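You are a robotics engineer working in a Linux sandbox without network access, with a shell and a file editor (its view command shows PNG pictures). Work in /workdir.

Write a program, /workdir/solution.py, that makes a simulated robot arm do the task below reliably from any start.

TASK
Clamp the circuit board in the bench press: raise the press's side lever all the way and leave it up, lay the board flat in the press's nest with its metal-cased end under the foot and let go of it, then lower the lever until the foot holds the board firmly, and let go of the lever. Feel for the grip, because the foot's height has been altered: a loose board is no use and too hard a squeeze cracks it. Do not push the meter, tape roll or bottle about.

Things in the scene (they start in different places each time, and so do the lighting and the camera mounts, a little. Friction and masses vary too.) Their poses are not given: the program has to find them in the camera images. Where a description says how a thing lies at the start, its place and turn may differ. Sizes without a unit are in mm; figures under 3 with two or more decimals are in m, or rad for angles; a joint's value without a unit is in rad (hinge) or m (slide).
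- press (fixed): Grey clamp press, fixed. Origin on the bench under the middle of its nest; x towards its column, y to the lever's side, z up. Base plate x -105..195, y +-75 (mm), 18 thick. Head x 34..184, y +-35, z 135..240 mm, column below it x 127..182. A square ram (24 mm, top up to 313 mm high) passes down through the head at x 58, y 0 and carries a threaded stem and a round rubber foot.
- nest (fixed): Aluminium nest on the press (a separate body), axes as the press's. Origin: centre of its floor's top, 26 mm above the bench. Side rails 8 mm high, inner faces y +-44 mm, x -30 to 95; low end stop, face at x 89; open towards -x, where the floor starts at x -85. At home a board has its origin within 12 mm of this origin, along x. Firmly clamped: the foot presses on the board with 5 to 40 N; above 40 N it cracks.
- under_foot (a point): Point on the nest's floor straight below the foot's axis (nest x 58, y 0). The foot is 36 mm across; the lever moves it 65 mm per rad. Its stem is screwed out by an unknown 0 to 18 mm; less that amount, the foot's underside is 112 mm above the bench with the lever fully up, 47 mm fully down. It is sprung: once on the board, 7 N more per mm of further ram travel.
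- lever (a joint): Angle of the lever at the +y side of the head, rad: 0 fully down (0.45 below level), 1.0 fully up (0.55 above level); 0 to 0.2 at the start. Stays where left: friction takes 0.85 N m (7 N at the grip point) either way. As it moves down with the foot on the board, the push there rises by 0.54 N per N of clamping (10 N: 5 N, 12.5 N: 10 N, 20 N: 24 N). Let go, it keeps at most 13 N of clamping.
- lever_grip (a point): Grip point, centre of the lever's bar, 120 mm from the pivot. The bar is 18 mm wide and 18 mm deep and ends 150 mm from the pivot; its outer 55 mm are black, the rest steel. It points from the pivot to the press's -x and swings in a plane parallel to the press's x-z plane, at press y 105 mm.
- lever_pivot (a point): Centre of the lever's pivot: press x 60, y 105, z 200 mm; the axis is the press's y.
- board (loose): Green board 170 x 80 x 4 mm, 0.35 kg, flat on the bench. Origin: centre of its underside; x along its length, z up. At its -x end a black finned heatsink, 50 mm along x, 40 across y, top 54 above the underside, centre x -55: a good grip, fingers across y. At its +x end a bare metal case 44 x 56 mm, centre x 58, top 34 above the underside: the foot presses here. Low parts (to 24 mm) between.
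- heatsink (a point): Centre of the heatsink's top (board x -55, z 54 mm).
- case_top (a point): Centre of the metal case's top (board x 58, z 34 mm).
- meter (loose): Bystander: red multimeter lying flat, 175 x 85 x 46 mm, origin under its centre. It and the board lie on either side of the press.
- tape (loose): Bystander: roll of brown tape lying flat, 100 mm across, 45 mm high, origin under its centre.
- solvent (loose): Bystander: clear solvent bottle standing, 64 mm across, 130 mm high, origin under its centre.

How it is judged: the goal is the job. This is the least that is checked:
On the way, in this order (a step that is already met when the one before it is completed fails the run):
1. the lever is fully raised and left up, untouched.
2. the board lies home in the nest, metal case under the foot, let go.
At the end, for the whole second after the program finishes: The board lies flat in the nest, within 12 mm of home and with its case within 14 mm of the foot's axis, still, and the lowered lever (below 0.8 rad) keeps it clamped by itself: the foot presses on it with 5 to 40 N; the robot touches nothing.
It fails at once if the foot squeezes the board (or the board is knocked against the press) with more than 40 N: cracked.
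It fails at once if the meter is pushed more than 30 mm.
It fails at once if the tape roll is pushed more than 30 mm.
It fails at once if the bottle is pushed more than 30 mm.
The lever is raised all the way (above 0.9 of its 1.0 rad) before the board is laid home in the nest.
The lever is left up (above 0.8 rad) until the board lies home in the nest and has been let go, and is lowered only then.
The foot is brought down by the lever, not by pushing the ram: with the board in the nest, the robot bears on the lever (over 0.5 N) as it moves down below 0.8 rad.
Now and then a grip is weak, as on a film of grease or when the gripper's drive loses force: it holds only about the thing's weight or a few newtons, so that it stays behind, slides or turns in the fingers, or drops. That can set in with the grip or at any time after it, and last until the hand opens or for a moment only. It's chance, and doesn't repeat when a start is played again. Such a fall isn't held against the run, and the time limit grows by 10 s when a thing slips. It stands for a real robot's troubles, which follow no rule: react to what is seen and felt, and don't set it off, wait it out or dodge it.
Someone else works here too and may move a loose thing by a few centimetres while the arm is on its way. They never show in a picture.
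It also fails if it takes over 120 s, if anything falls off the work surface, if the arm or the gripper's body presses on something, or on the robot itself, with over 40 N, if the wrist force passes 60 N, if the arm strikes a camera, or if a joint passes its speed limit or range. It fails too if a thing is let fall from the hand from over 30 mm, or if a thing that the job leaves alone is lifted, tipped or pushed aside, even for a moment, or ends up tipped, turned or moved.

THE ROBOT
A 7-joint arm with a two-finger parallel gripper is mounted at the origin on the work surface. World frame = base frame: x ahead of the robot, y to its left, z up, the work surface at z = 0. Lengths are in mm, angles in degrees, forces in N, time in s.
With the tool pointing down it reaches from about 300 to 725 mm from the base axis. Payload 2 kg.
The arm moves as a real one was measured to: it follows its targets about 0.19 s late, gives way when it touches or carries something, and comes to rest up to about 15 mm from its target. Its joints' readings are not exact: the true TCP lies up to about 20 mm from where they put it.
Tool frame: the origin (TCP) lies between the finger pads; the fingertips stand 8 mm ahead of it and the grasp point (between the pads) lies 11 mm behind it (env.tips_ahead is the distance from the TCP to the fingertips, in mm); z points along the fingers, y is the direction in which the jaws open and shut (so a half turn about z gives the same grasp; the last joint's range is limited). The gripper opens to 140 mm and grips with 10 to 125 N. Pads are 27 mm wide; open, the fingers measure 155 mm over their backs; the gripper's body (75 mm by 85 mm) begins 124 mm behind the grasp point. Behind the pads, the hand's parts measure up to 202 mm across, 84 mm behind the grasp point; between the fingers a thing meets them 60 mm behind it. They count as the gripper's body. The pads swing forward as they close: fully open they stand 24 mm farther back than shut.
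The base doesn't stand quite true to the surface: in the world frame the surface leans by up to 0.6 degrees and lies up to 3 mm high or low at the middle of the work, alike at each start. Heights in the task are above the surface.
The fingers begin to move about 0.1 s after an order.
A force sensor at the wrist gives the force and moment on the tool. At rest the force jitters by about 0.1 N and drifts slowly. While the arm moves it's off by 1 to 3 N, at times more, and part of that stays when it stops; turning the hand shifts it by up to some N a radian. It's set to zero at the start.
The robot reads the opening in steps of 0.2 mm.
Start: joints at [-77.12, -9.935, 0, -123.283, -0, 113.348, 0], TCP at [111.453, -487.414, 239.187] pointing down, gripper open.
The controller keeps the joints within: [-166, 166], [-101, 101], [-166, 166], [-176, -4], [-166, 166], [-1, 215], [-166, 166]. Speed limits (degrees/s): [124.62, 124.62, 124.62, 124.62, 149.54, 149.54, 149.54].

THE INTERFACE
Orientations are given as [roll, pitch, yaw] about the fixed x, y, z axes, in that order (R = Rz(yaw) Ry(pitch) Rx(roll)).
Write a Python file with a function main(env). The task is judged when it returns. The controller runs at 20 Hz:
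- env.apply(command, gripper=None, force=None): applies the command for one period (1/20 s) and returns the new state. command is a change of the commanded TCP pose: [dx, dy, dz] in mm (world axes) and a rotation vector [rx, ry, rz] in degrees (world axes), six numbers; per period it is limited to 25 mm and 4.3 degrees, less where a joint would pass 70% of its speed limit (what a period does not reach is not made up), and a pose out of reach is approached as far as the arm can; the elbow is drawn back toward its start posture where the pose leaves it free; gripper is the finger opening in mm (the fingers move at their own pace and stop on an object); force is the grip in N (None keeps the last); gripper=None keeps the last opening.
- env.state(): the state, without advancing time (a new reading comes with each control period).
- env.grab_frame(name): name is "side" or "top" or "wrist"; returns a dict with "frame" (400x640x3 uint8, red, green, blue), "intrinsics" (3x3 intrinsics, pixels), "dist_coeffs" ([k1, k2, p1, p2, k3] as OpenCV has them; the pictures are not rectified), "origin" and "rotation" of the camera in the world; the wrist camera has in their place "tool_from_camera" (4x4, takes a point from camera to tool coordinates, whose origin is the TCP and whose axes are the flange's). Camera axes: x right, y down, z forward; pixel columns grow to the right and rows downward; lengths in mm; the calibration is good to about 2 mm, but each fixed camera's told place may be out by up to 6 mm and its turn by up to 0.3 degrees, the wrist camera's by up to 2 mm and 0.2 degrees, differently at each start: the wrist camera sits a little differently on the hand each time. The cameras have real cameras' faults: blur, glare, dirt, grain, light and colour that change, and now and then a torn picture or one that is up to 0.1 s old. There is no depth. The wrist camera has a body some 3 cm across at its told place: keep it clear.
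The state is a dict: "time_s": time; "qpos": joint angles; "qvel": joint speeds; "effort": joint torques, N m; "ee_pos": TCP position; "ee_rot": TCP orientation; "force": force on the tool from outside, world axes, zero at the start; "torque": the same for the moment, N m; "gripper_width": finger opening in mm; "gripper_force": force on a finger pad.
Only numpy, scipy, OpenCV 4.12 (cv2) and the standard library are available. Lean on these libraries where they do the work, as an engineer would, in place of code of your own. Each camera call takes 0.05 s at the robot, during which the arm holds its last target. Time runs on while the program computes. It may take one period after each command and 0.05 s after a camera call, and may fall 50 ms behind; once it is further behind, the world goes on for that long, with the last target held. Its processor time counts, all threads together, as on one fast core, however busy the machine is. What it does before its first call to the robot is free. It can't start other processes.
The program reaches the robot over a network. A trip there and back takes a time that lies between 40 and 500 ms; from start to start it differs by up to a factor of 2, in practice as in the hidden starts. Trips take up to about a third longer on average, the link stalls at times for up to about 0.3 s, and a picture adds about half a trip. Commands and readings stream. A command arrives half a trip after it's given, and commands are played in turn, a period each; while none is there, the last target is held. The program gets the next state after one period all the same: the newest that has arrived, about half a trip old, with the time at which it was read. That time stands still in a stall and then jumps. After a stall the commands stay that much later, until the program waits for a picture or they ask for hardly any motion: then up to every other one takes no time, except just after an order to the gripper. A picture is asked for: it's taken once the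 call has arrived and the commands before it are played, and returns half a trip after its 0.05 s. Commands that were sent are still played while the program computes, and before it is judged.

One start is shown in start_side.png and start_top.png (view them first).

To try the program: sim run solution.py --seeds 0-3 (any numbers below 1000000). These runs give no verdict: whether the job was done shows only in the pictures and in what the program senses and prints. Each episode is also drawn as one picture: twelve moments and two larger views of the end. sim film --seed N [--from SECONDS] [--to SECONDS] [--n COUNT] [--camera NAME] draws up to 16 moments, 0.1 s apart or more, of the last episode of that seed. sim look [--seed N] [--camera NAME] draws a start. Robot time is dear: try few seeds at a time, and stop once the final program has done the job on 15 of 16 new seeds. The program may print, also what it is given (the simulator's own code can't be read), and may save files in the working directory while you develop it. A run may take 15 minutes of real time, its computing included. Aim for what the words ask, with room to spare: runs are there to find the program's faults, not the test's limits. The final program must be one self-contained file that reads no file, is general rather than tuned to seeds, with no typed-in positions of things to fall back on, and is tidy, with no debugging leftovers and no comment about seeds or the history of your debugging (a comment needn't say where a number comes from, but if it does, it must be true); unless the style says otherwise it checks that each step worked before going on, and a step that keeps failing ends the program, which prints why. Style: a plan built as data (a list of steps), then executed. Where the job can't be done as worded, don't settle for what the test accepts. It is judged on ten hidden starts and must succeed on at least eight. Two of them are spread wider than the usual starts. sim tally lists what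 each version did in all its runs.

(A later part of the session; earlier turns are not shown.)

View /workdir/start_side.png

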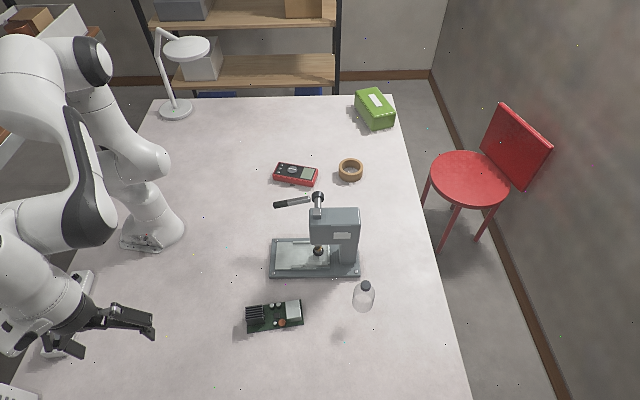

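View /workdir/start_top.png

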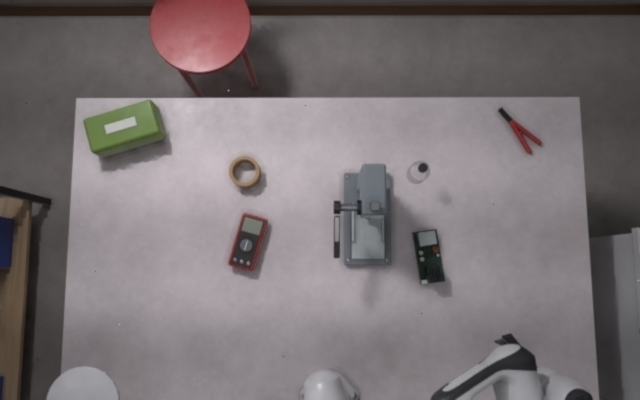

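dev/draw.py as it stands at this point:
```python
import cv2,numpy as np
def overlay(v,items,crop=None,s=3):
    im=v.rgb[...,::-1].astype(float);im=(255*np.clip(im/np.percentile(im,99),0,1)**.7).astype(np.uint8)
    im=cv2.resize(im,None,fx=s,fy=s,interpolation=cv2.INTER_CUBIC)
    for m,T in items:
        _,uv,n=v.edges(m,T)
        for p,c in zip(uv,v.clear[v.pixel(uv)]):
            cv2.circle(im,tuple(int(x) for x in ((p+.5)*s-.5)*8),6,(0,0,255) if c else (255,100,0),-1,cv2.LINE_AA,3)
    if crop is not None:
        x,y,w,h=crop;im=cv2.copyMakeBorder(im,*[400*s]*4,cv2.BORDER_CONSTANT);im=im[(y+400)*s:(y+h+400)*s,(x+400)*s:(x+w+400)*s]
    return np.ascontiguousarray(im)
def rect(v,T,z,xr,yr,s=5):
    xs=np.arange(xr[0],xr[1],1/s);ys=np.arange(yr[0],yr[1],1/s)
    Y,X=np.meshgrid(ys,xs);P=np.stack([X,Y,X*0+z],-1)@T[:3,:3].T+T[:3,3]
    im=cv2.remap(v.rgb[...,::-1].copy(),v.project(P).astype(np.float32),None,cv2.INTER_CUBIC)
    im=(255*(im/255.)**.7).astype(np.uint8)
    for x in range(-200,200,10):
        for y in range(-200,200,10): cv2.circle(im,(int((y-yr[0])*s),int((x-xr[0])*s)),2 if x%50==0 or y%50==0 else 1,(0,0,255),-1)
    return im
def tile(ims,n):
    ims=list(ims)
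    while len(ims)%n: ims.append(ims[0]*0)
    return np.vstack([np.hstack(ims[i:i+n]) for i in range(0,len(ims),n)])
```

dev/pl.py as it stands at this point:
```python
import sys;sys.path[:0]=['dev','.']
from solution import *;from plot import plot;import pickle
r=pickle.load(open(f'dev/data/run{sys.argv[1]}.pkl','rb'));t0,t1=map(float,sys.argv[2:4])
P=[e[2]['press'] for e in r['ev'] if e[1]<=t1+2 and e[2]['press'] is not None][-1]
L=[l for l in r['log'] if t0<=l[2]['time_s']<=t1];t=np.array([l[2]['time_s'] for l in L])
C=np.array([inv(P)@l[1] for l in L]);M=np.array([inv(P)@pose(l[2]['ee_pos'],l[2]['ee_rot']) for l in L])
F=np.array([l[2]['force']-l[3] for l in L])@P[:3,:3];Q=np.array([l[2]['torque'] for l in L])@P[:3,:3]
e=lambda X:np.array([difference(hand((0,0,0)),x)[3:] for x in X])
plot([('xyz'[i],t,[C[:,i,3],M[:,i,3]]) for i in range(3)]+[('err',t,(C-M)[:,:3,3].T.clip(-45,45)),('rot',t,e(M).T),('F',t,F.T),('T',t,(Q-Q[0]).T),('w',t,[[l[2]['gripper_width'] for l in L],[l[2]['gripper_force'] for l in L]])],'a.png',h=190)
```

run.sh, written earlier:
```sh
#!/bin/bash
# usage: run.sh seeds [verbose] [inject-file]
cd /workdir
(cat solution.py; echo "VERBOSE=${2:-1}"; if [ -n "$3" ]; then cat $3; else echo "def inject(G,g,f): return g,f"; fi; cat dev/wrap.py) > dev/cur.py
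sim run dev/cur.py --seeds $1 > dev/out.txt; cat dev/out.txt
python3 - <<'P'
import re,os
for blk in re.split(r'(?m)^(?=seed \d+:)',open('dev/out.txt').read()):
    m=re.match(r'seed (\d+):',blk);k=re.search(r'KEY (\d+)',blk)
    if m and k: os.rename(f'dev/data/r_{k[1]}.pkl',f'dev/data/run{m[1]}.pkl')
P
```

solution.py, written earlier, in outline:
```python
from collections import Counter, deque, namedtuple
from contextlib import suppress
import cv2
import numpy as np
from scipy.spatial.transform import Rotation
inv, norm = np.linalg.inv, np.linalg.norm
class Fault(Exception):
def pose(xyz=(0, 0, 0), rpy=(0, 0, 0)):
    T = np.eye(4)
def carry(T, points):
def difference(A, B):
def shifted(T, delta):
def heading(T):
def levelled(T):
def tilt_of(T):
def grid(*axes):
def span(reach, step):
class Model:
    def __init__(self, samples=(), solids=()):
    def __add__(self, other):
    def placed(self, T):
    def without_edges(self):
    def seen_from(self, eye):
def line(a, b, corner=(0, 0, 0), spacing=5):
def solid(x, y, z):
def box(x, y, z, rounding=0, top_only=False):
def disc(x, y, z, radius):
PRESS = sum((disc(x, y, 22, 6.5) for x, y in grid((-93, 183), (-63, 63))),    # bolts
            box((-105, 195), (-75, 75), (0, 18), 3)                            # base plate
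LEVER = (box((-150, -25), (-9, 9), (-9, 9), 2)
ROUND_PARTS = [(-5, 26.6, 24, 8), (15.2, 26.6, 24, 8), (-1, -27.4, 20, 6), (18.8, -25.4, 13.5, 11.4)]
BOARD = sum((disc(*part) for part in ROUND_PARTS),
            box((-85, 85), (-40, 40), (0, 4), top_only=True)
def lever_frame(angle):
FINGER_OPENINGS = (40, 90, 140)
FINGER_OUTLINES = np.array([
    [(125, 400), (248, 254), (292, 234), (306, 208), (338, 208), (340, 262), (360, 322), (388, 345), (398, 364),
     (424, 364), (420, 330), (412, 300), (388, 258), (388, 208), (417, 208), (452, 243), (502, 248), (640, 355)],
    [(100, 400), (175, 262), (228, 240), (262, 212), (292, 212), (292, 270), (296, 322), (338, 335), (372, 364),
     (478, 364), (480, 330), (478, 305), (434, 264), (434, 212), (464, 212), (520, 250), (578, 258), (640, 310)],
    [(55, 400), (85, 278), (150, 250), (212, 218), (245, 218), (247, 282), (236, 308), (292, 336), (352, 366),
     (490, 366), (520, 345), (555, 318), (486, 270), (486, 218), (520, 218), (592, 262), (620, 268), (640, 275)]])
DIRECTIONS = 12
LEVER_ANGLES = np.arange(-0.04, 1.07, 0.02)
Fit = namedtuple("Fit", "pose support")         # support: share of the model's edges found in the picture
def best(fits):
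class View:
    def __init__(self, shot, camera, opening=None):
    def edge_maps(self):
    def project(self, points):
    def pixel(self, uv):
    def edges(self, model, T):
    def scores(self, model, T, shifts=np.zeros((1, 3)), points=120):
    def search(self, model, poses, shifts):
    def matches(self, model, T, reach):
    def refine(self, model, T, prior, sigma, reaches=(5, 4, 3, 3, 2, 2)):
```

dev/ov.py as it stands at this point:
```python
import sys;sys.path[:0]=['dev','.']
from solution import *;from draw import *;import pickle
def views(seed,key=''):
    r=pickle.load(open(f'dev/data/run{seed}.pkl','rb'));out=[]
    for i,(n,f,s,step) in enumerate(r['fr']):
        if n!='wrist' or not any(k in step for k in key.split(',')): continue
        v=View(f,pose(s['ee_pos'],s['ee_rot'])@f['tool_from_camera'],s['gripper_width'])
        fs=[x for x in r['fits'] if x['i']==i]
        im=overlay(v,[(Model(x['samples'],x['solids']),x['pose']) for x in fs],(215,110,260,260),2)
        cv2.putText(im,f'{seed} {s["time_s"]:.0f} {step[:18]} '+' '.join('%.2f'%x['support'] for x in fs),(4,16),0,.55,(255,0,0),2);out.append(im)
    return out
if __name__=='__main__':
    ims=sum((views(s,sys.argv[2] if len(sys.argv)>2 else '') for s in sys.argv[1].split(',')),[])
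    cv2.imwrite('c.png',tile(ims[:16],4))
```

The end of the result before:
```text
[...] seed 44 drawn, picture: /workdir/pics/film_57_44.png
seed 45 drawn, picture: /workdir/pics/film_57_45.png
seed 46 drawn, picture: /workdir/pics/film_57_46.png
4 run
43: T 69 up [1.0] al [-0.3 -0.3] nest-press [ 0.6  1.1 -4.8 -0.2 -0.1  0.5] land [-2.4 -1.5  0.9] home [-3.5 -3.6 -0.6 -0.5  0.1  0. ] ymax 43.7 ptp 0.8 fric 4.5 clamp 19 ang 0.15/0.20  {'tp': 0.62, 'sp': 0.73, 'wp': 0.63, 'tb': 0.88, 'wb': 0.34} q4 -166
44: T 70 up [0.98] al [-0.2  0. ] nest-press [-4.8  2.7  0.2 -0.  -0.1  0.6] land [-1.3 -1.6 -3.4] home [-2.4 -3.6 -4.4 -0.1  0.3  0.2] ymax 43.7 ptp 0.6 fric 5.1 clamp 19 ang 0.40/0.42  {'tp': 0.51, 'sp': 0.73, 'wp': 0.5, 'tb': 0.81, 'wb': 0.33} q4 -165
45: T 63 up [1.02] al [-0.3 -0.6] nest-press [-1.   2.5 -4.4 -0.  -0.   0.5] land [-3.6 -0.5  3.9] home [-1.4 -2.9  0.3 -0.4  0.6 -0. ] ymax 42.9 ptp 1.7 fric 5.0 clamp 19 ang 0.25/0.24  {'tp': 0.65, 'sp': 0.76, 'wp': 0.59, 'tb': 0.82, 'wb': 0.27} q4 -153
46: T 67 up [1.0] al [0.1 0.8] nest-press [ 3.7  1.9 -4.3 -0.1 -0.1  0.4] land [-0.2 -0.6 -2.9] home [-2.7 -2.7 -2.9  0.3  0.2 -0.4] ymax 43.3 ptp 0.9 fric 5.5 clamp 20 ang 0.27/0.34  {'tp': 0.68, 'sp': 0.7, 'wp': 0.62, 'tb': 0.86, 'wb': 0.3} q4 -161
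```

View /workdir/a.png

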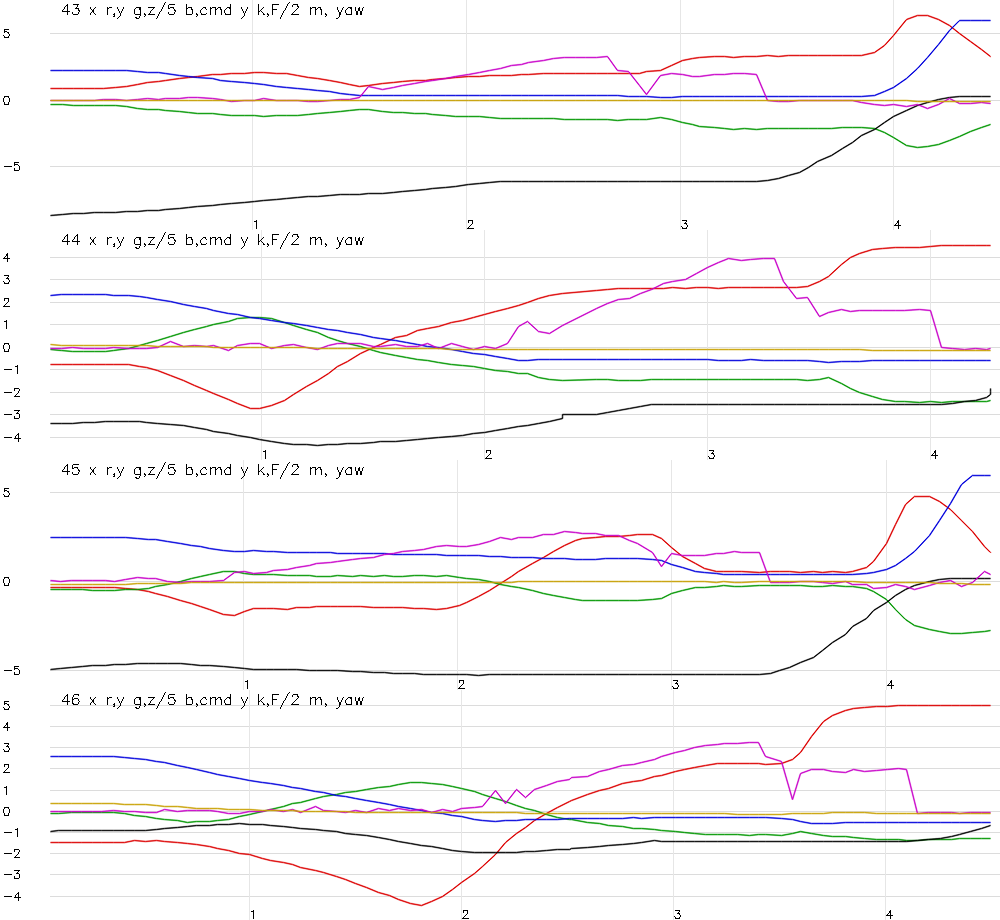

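```bash
cd /workdir; cat > dev/fin.py <<'E'
import sys;sys.path[:0]=['dev','.']
from solution import *;from draw import *;import pickle
np.set_printoptions(precision=1,suppress=True,linewidth=200)
ims=[]
for seed in sys.argv[1:]:
    r=pickle.load(open(f'dev/data/run{seed}.pkl','rb'));P=r['ev'][-1][2]['press']
    n,f,s,st=[x for x in r['fr'] if x[0]=='wrist'][-1];v=View(f,pose(s['ee_pos'],s['ee_rot'])@f['tool_from_camera'],140)
    B=P@HOME;P=v.refine(PRESS+BOARD.without_edges().placed(HOME),P,P,(5,5,5,.3,.3,.5)).pose
    b=v.locate(BOARD+PRESS.without_edges().placed(inv(HOME)),P@HOME,10,2.5,(9,9,1,.3,.3,3))
    fr=v.refine(BOARD+PRESS.without_edges().placed(inv(HOME)),b.pose,b.pose,(9,9,5,5,5,3))
    print(seed,difference(pose((0,0,26)),inv(P)@b.pose),'%.2f'%b.support,'free',difference(pose((0,0,26)),inv(P)@fr.pose))
    u=v.project(carry(P,(20,0,30))).astype(int)
    im=overlay(v,[],(u[0]-55,u[1]-95,110,175),3);cv2.putText(im,seed,(4,20),0,.7,(255,0,0),2);ims.append(im)
cv2.imwrite('c.png',tile(ims,6))
E
python3 dev/fin.py 30 31 32 33 43 44 45 46 42 40 12 9; cp c.png b.png; python3 dev/ov.py 45 'nest,board,heat'; python3 dev/pl.py 45 36 50
```

View /workdir/b.png

View /workdir/c.png

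View /workdir/a.png

```text
30 [-4.9 -3.2 -0.1 -0.   0.  -0.9] 0.78 free [-4.  -3.5 -1.8 -0.9  0.7 -1.1]
31 [ 2.  -1.8 -0.1 -0.   0.  -0.8] 0.76 free [ 2.9 -2.  -1.9 -1.3  0.1 -1. ]
32 [-2.2 -2.4  0.  -0.  -0.  -0.9] 0.77 free [-1.8 -2.4 -0.3 -0.6 -0.7 -0.9]
33 [-0.7 -1.2 -0.  -0.  -0.  -0.3] 0.70 free [-0.2 -1.4 -0.7 -0.7 -0.2 -0.5]
43 [-4.6 -4.3 -0.1 -0.   0.  -0.1] 0.85 free [-4.1 -4.4 -1.  -0.8  0.3 -0.2]
44 [-0.  -4.1 -0.1 -0.   0.   0.1] 0.82 free [ 1.6 -4.6 -2.5 -1.1  0.1 -0.1]
45 [-2.5 -3.2  0.1 -0.  -0.  -0.1] 0.79 free [-2.6 -3.3  0.5 -1.8 -0.3 -0.2]
46 [-6.  -3.4 -0.2 -0.   0.  -0.7] 0.86 free [-4.7 -3.8 -2.5 -0.7  0.  -0.7]
42 [-0.9 -2.8 -0.1  0.   0.  -1. ] 0.82 free [ 0.2 -3.  -2.1  0.2  0.6 -1.1]
40 [-1.  -2.  -0.  -0.  -0.  -0.6] 0.71 free [-0.1 -2.7 -1.1 -2.2  0.2 -1.1]
12 [-6.7 -0.6 -0.   0.  -0.   0.1] 0.62 free [-6.6 -0.1  0.2  1.8 -0.5  0.8]
9 [-3.1 -4.   0.  -0.  -0.  -0.4] 0.82 free [-3.  -4.   0.  -0.7 -0.1 -0.5]
```

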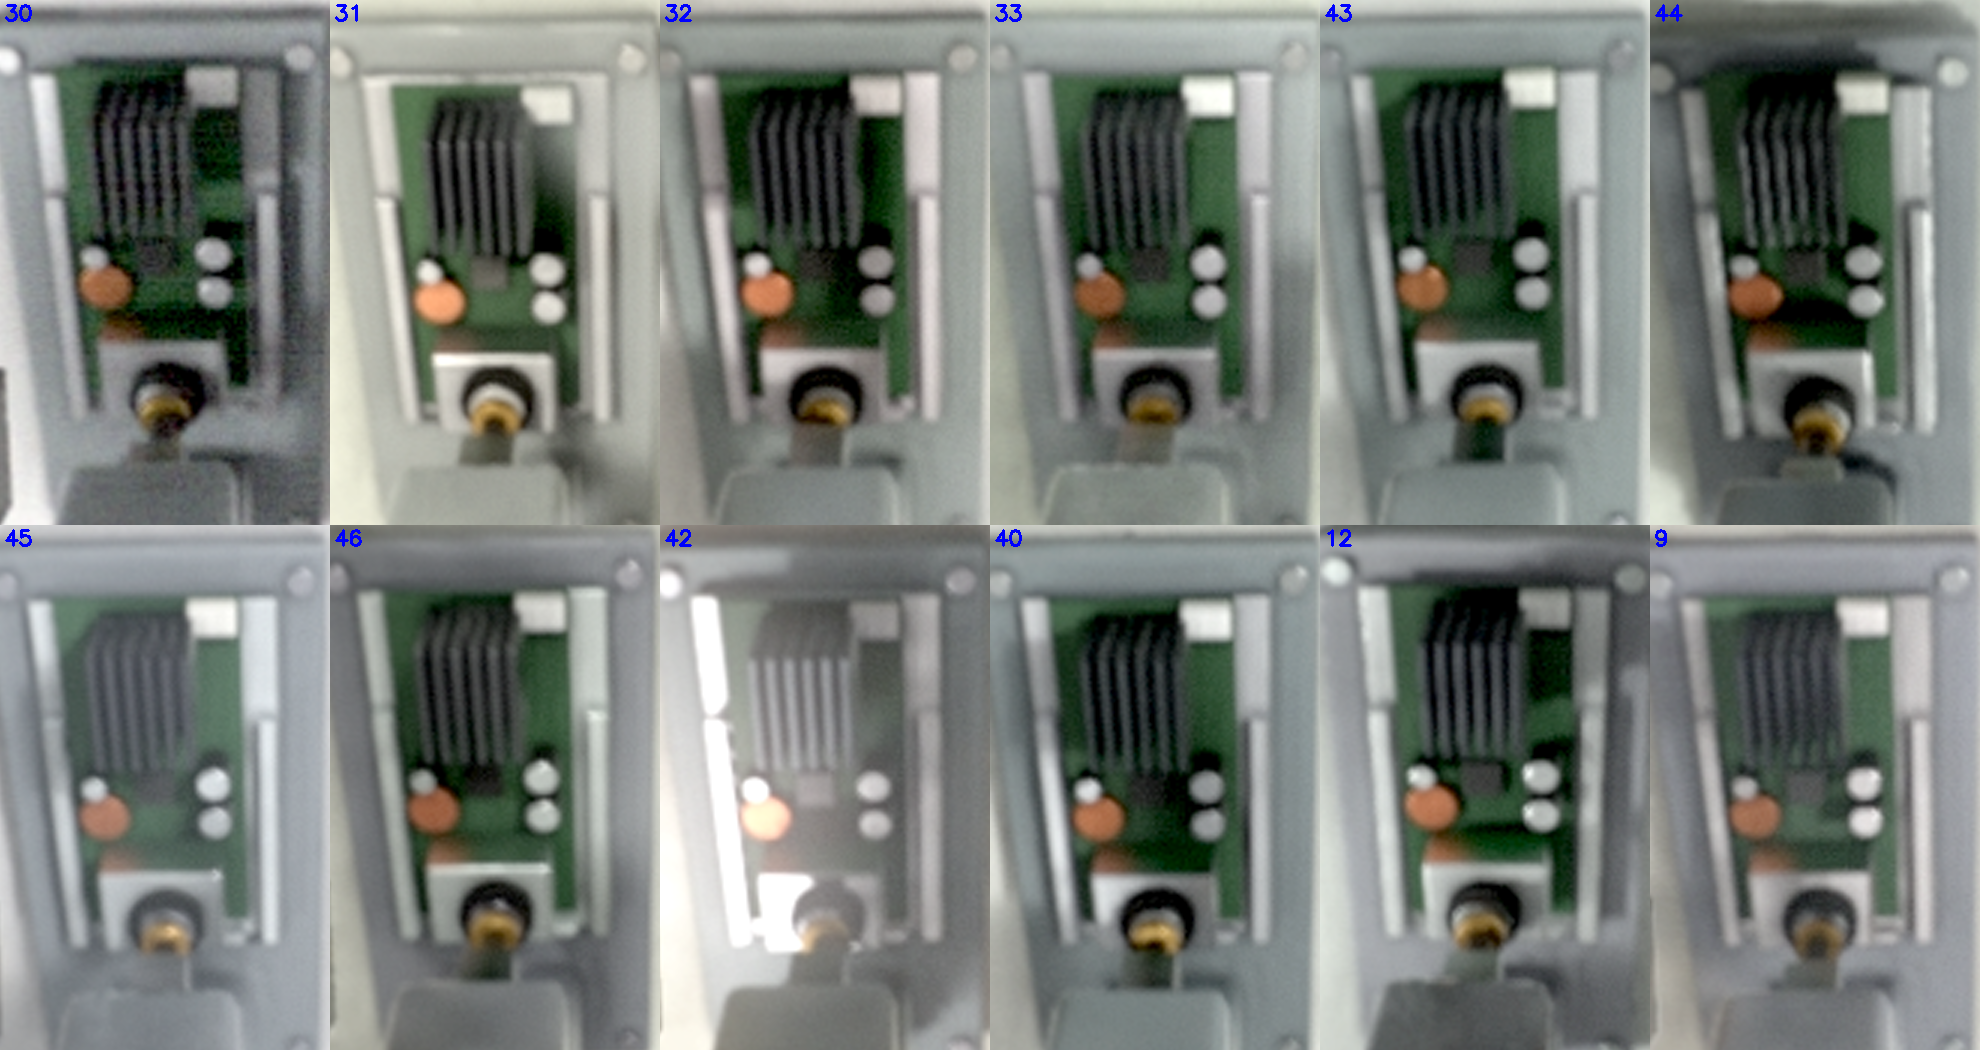

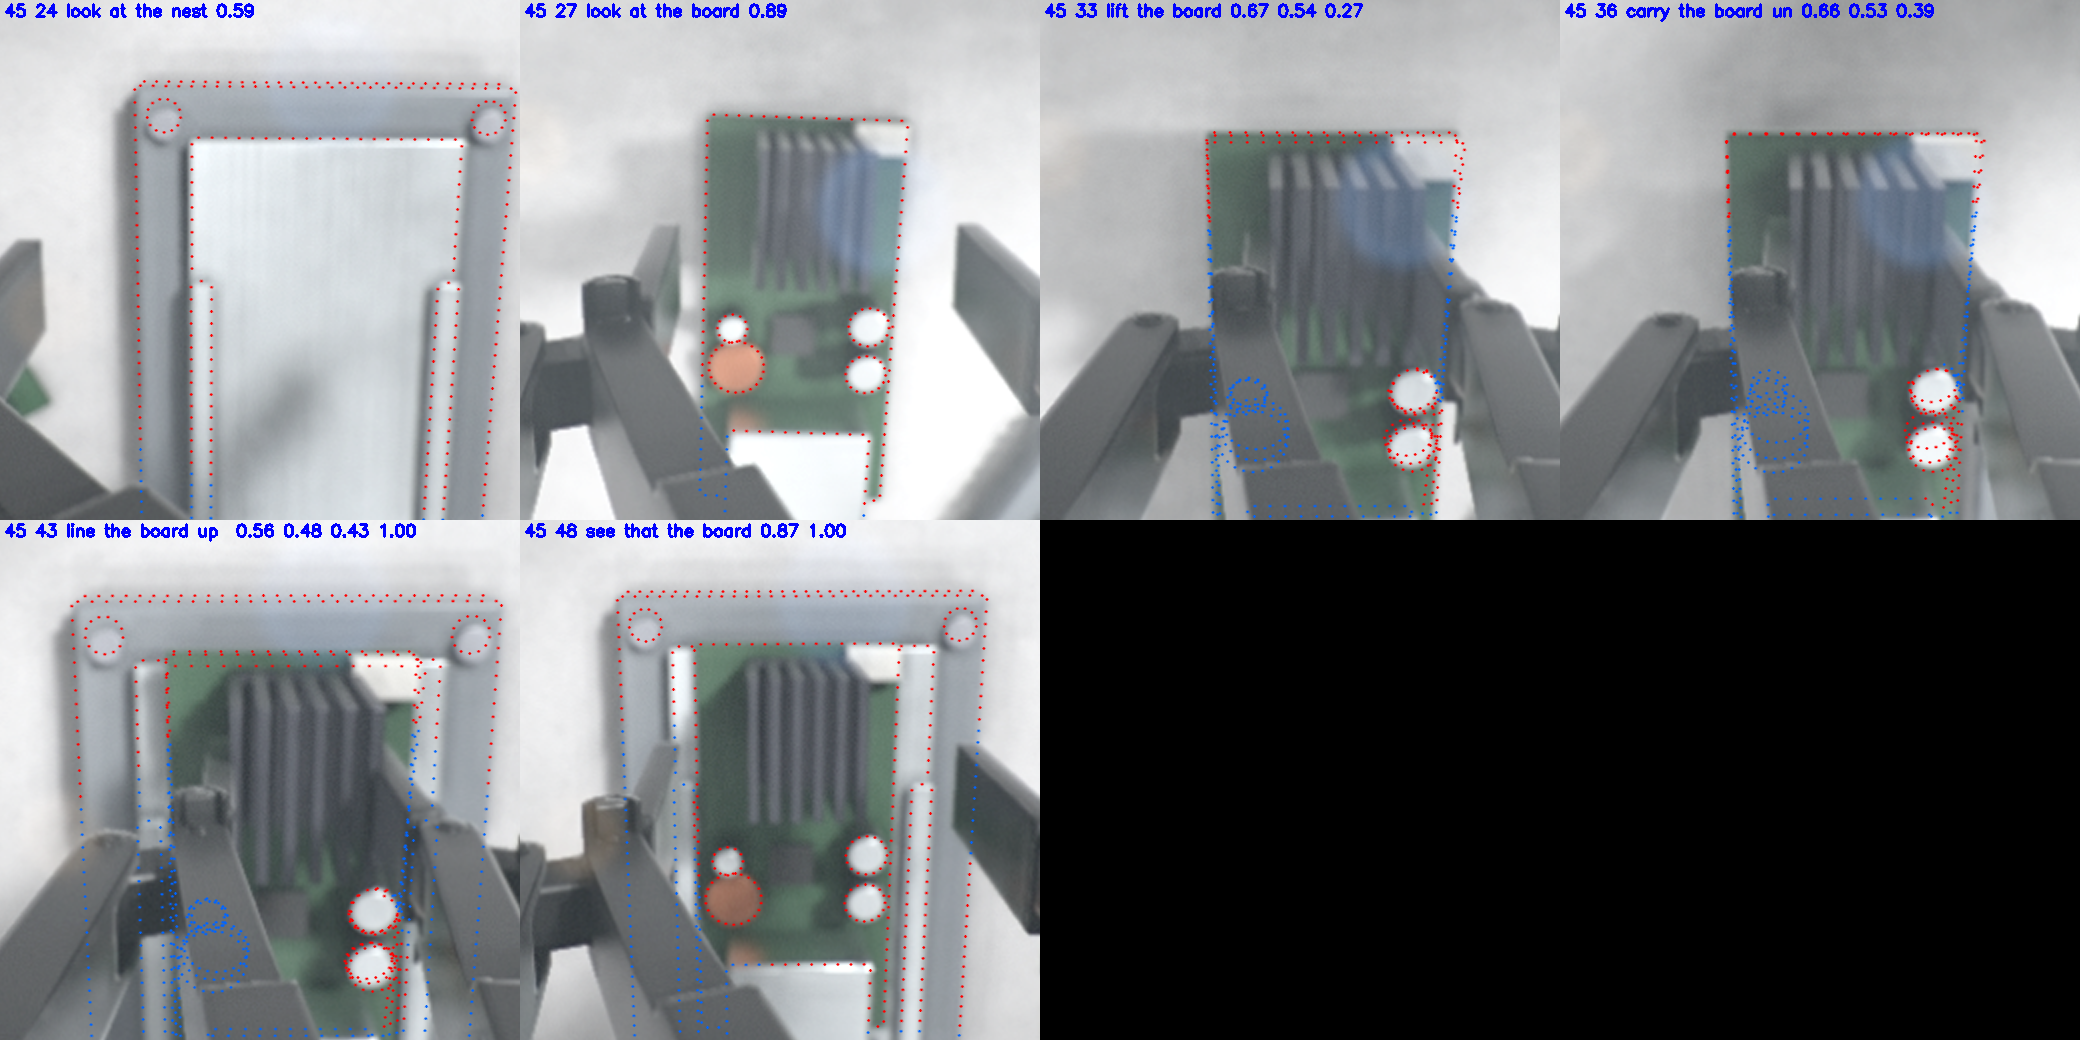

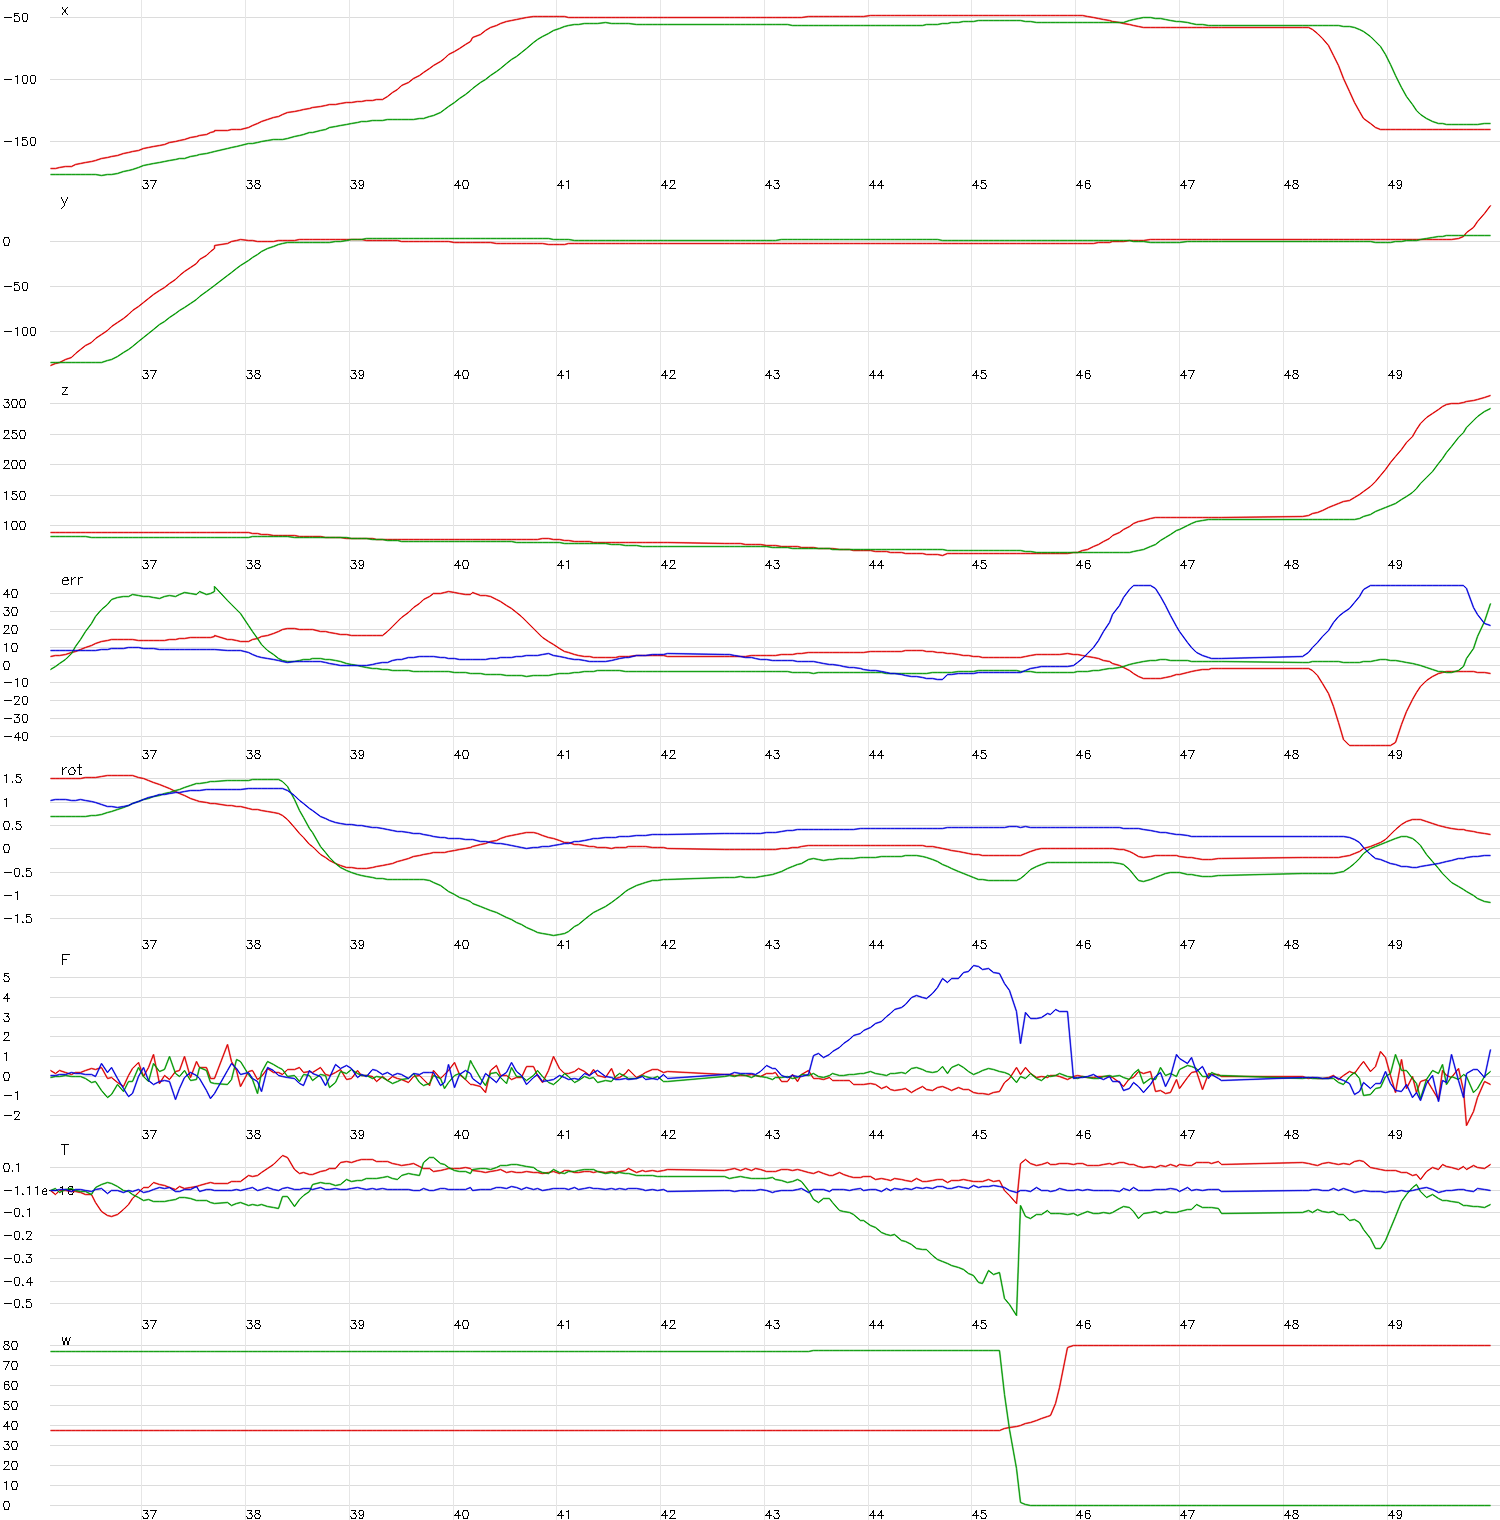

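```bash
cd /workdir; mkdir -p dev/keep; cp dev/data/run*.pkl dev/keep/; cat > dev/inj.py <<'E'
def inject(G,g,f): return g,f
def _let(self):
    arm=self.arm;N=self.board@inv(HOME)
    rel=lambda: inv(N)@arm.pose@self.held
    z=rel()[2,3]
    arm.servo(self.carrying(N@pose((-5,0,z+2.5))),(3,1,1,1,1,.5),speed=6,point=RAILS_MIDDLE);arm.rest()
    for sg in (1,-1):
        arm.tare();out=[]
        for i in range(110):
            arm.step(np.r_[N[:3,1]*sg*.25,0,0,0]);f=-sg*arm.force@N[:3,1]
            if f>1.2: out.append(np.r_[carry(rel(),[(-30,0,0),(85,0,0)])[:,1],rel()[2,3]-z,f])
            if f>2.5: break
        print('  rail',sg,np.round(out[0],2) if out else None,np.round(out[-1],2) if out else None)
        arm.servo(self.carrying(N@pose((-5,0,z+2.5))),(3,1,1,1,1,.5),speed=10,point=RAILS_MIDDLE);arm.rest()
Job.let_go=_let
PLAN[:]=PLAN[:[s.name for s in PLAN].index('see that the board is home')]
E
dev/run.sh 45-47 0 dev/inj.py
cat > dev/cal2.py <<'E'
import sys;sys.path[:0]=['dev','.']
from solution import *;import pickle,glob
np.set_printoptions(precision=2,suppress=True,linewidth=200)
def res(V,M,items):
  for name,m,d in items:
    R=[]
    for v,T in V:
        try: w,n,off,c=v.matches(m+M.without_edges(),T,3)
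        except (Fault,ValueError): continue
        sl=((v.project(w+T[:3,:3]@d)-v.project(w))*n).sum(1)
        k=c>.4
        if k.sum()>5: R.append(np.sum((off*sl)[k])/np.sum(sl[k]**2) if 'disc' in name else np.median(off[k]/sl[k]))
    if R: print('  %-14s n=%d median %.2f sd %.2f'%(name,len(R),np.median(R),np.std(R)))
VN=[];VH=[];VL=[]
for fn in glob.glob('dev/keep/run*.pkl'):
    r=pickle.load(open(fn,'rb'));seen=set()
    for x in r['fits']:
        nm,f,s,st=r['fr'][x['i']]
        if x['i'] in seen or nm!='wrist':continue
        seen.add(x['i'])
        if st.endswith('at the nest'): VN.append((View(f,x['camera'],s['gripper_width']),x['pose']))
        if st.endswith('stays up'): VL.append((View(f,x['camera'],s['gripper_width']),x['pose']))
        if st[:4] in ('lift','line') and x['support']>.7 and x['kind']=='board': VH.append((View(f,x['camera'],s['gripper_width']),x['pose']))
X,Y=np.eye(3)[:2]
L=lambda a,b:line(a,b,spacing=1.5)
it=[]
for s in (-1,1):
    it+=[(f'base{s}',line((-105,75*s,18),(60,75*s,18),(0,3*s,3),1.5),Y),(f'floor{s}',L((-85,52*s,26),(-35,52*s,26)),Y),(f'railout{s}',L((-30,52*s,34),(60,52*s,34)),Y),(f'railin{s}',L((-30,44*s,34),(60,44*s,34)),Y),(f'disc{s}x',disc(-93,63*s,22,6.5),X),(f'disc{s}y',disc(-93,63*s,22,6.5),Y)]
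it+=[('floorfront',L((-85,-50,26),(-85,50,26)),X),('basefront',line((-105,-70,0),(-105,70,0),(-3,0,-3),1.5),X)]
if __name__=='__main__':
  print('nest');res(VN,PRESS,it);print('lookout');res(VL,PRESS,it)
  print('held');res(VH,BOARD,[('left',line((-85,-40,4),(-50,-40,4),spacing=.7),Y),('rightrear',line((-85,40,4),(-60,40,4),spacing=.7),Y),('rightfront',L((-20,40,4),(60,40,4)),Y),('rear',L((-85,-40,4),(-85,15,4)),X),('disc1y',disc(*ROUND_PARTS[0]),Y),('disc2y',disc(*ROUND_PARTS[1]),Y),('disc1x',disc(*ROUND_PARTS[0]),X)])
E
python3 dev/cal2.py
```

```text
seed 45: ran (63.88 s, 2.88 s of it while the program computed)
  peaks (forces smoothed over 0.04 s; joint_speed as a share of its limit): {'wrist_N': 22.82, 'joint_speed': 0.39}
  printed:
      rail 1 [6.3 5.6 0.8 1.2] [6.4 5.7 0.8 2.6]
      rail -1 [-2.3 -2.   1.7  1.2] [-2.5 -1.9  2.1  2.5]
    The board is clamped, after 62 s.
    KEY 363894
seed 46: ran (65.63 s, 2.83 s of it while the program computed)
  peaks (forces smoothed over 0.04 s; joint_speed as a share of its limit): {'wrist_N': 23.03, 'joint_speed': 0.38}
  printed:
      rail 1 [5.8 6.1 0.5 1.3] [6.  5.8 0.5 2.6]
      rail -1 [-2.5 -2.1  1.9  1.3] [-2.6 -2.   1.9  2.5]
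    The board is clamped, after 64 s.
    KEY 376406
seed 47: ran (65.43 s, 2.98 s of it while the program computed)
  peaks (forces smoothed over 0.04 s; joint_speed as a share of its limit): {'wrist_N': 31.75, 'joint_speed': 0.47}
  printed:
      rail 1 [5.3 4.9 0.4 1.3] [5.5 4.9 0.4 2.5]
      rail -1 [-3.2 -2.9  1.6  1.3] [-3.3 -2.6  1.7  2.5]
    The board is clamped, after 64 s.
    KEY 388123
seed 45 drawn, picture: /workdir/pics/film_60_45.png
seed 46 drawn, picture: /workdir/pics/film_60_46.png
seed 47 drawn, picture: /workdir/pics/film_60_47.png
3 run
nest
  base-1         n=15 median 0.14 sd 0.95
  floor-1        n=15 median -0.77 sd 0.53
  railout-1      n=15 median 0.09 sd 0.60
  railin-1       n=15 median 0.07 sd 0.49
  disc-1x        n=12 median 0.49 sd 0.22
  disc-1y        n=12 median 0.37 sd 0.44
  base1          n=15 median -0.17 sd 0.52
  floor1         n=15 median 1.12 sd 0.74
  railout1       n=15 median 0.43 sd 0.50
  railin1        n=15 median -0.26 sd 0.44
  disc1x         n=12 median 0.64 sd 0.77
  disc1y         n=12 median -0.04 sd 0.36
  floorfront     n=15 median -0.08 sd 0.65
  basefront      n=15 median 0.31 sd 0.67
lookout
  base-1         n=17 median 0.50 sd 1.10
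  floor-1        n=17 median -0.74 sd 0.52
  railout-1      n=17 median 0.24 sd 0.54
  railin-1       n=16 median -0.45 sd 0.45
  disc-1x        n=17 median 0.99 sd 1.03
  disc-1y        n=17 median -0.13 sd 0.91
  base1          n=17 median -0.40 sd 1.10
  floor1         n=17 median 0.57 sd 0.45
  railout1       n=17 median 0.22 sd 0.60
  railin1        n=17 median 0.82 sd 0.53
  disc1x         n=16 median 0.09 sd 0.92
  disc1y         n=16 median -0.29 sd 1.04
  floorfront     n=17 median -0.01 sd 0.47
  basefront      n=17 median -0.02 sd 1.69
held
  left           n=44 median 0.06 sd 0.38
  rightrear      n=44 median -0.42 sd 0.41
  rightfront     n=44 median 0.02 sd 0.37
  rear           n=44 median -0.12 sd 0.19
  disc1y         n=35 median -0.27 sd 0.26
  disc2y         n=44 median -0.24 sd 0.25
  disc1x         n=35 median 0.00 sd 0.20
```

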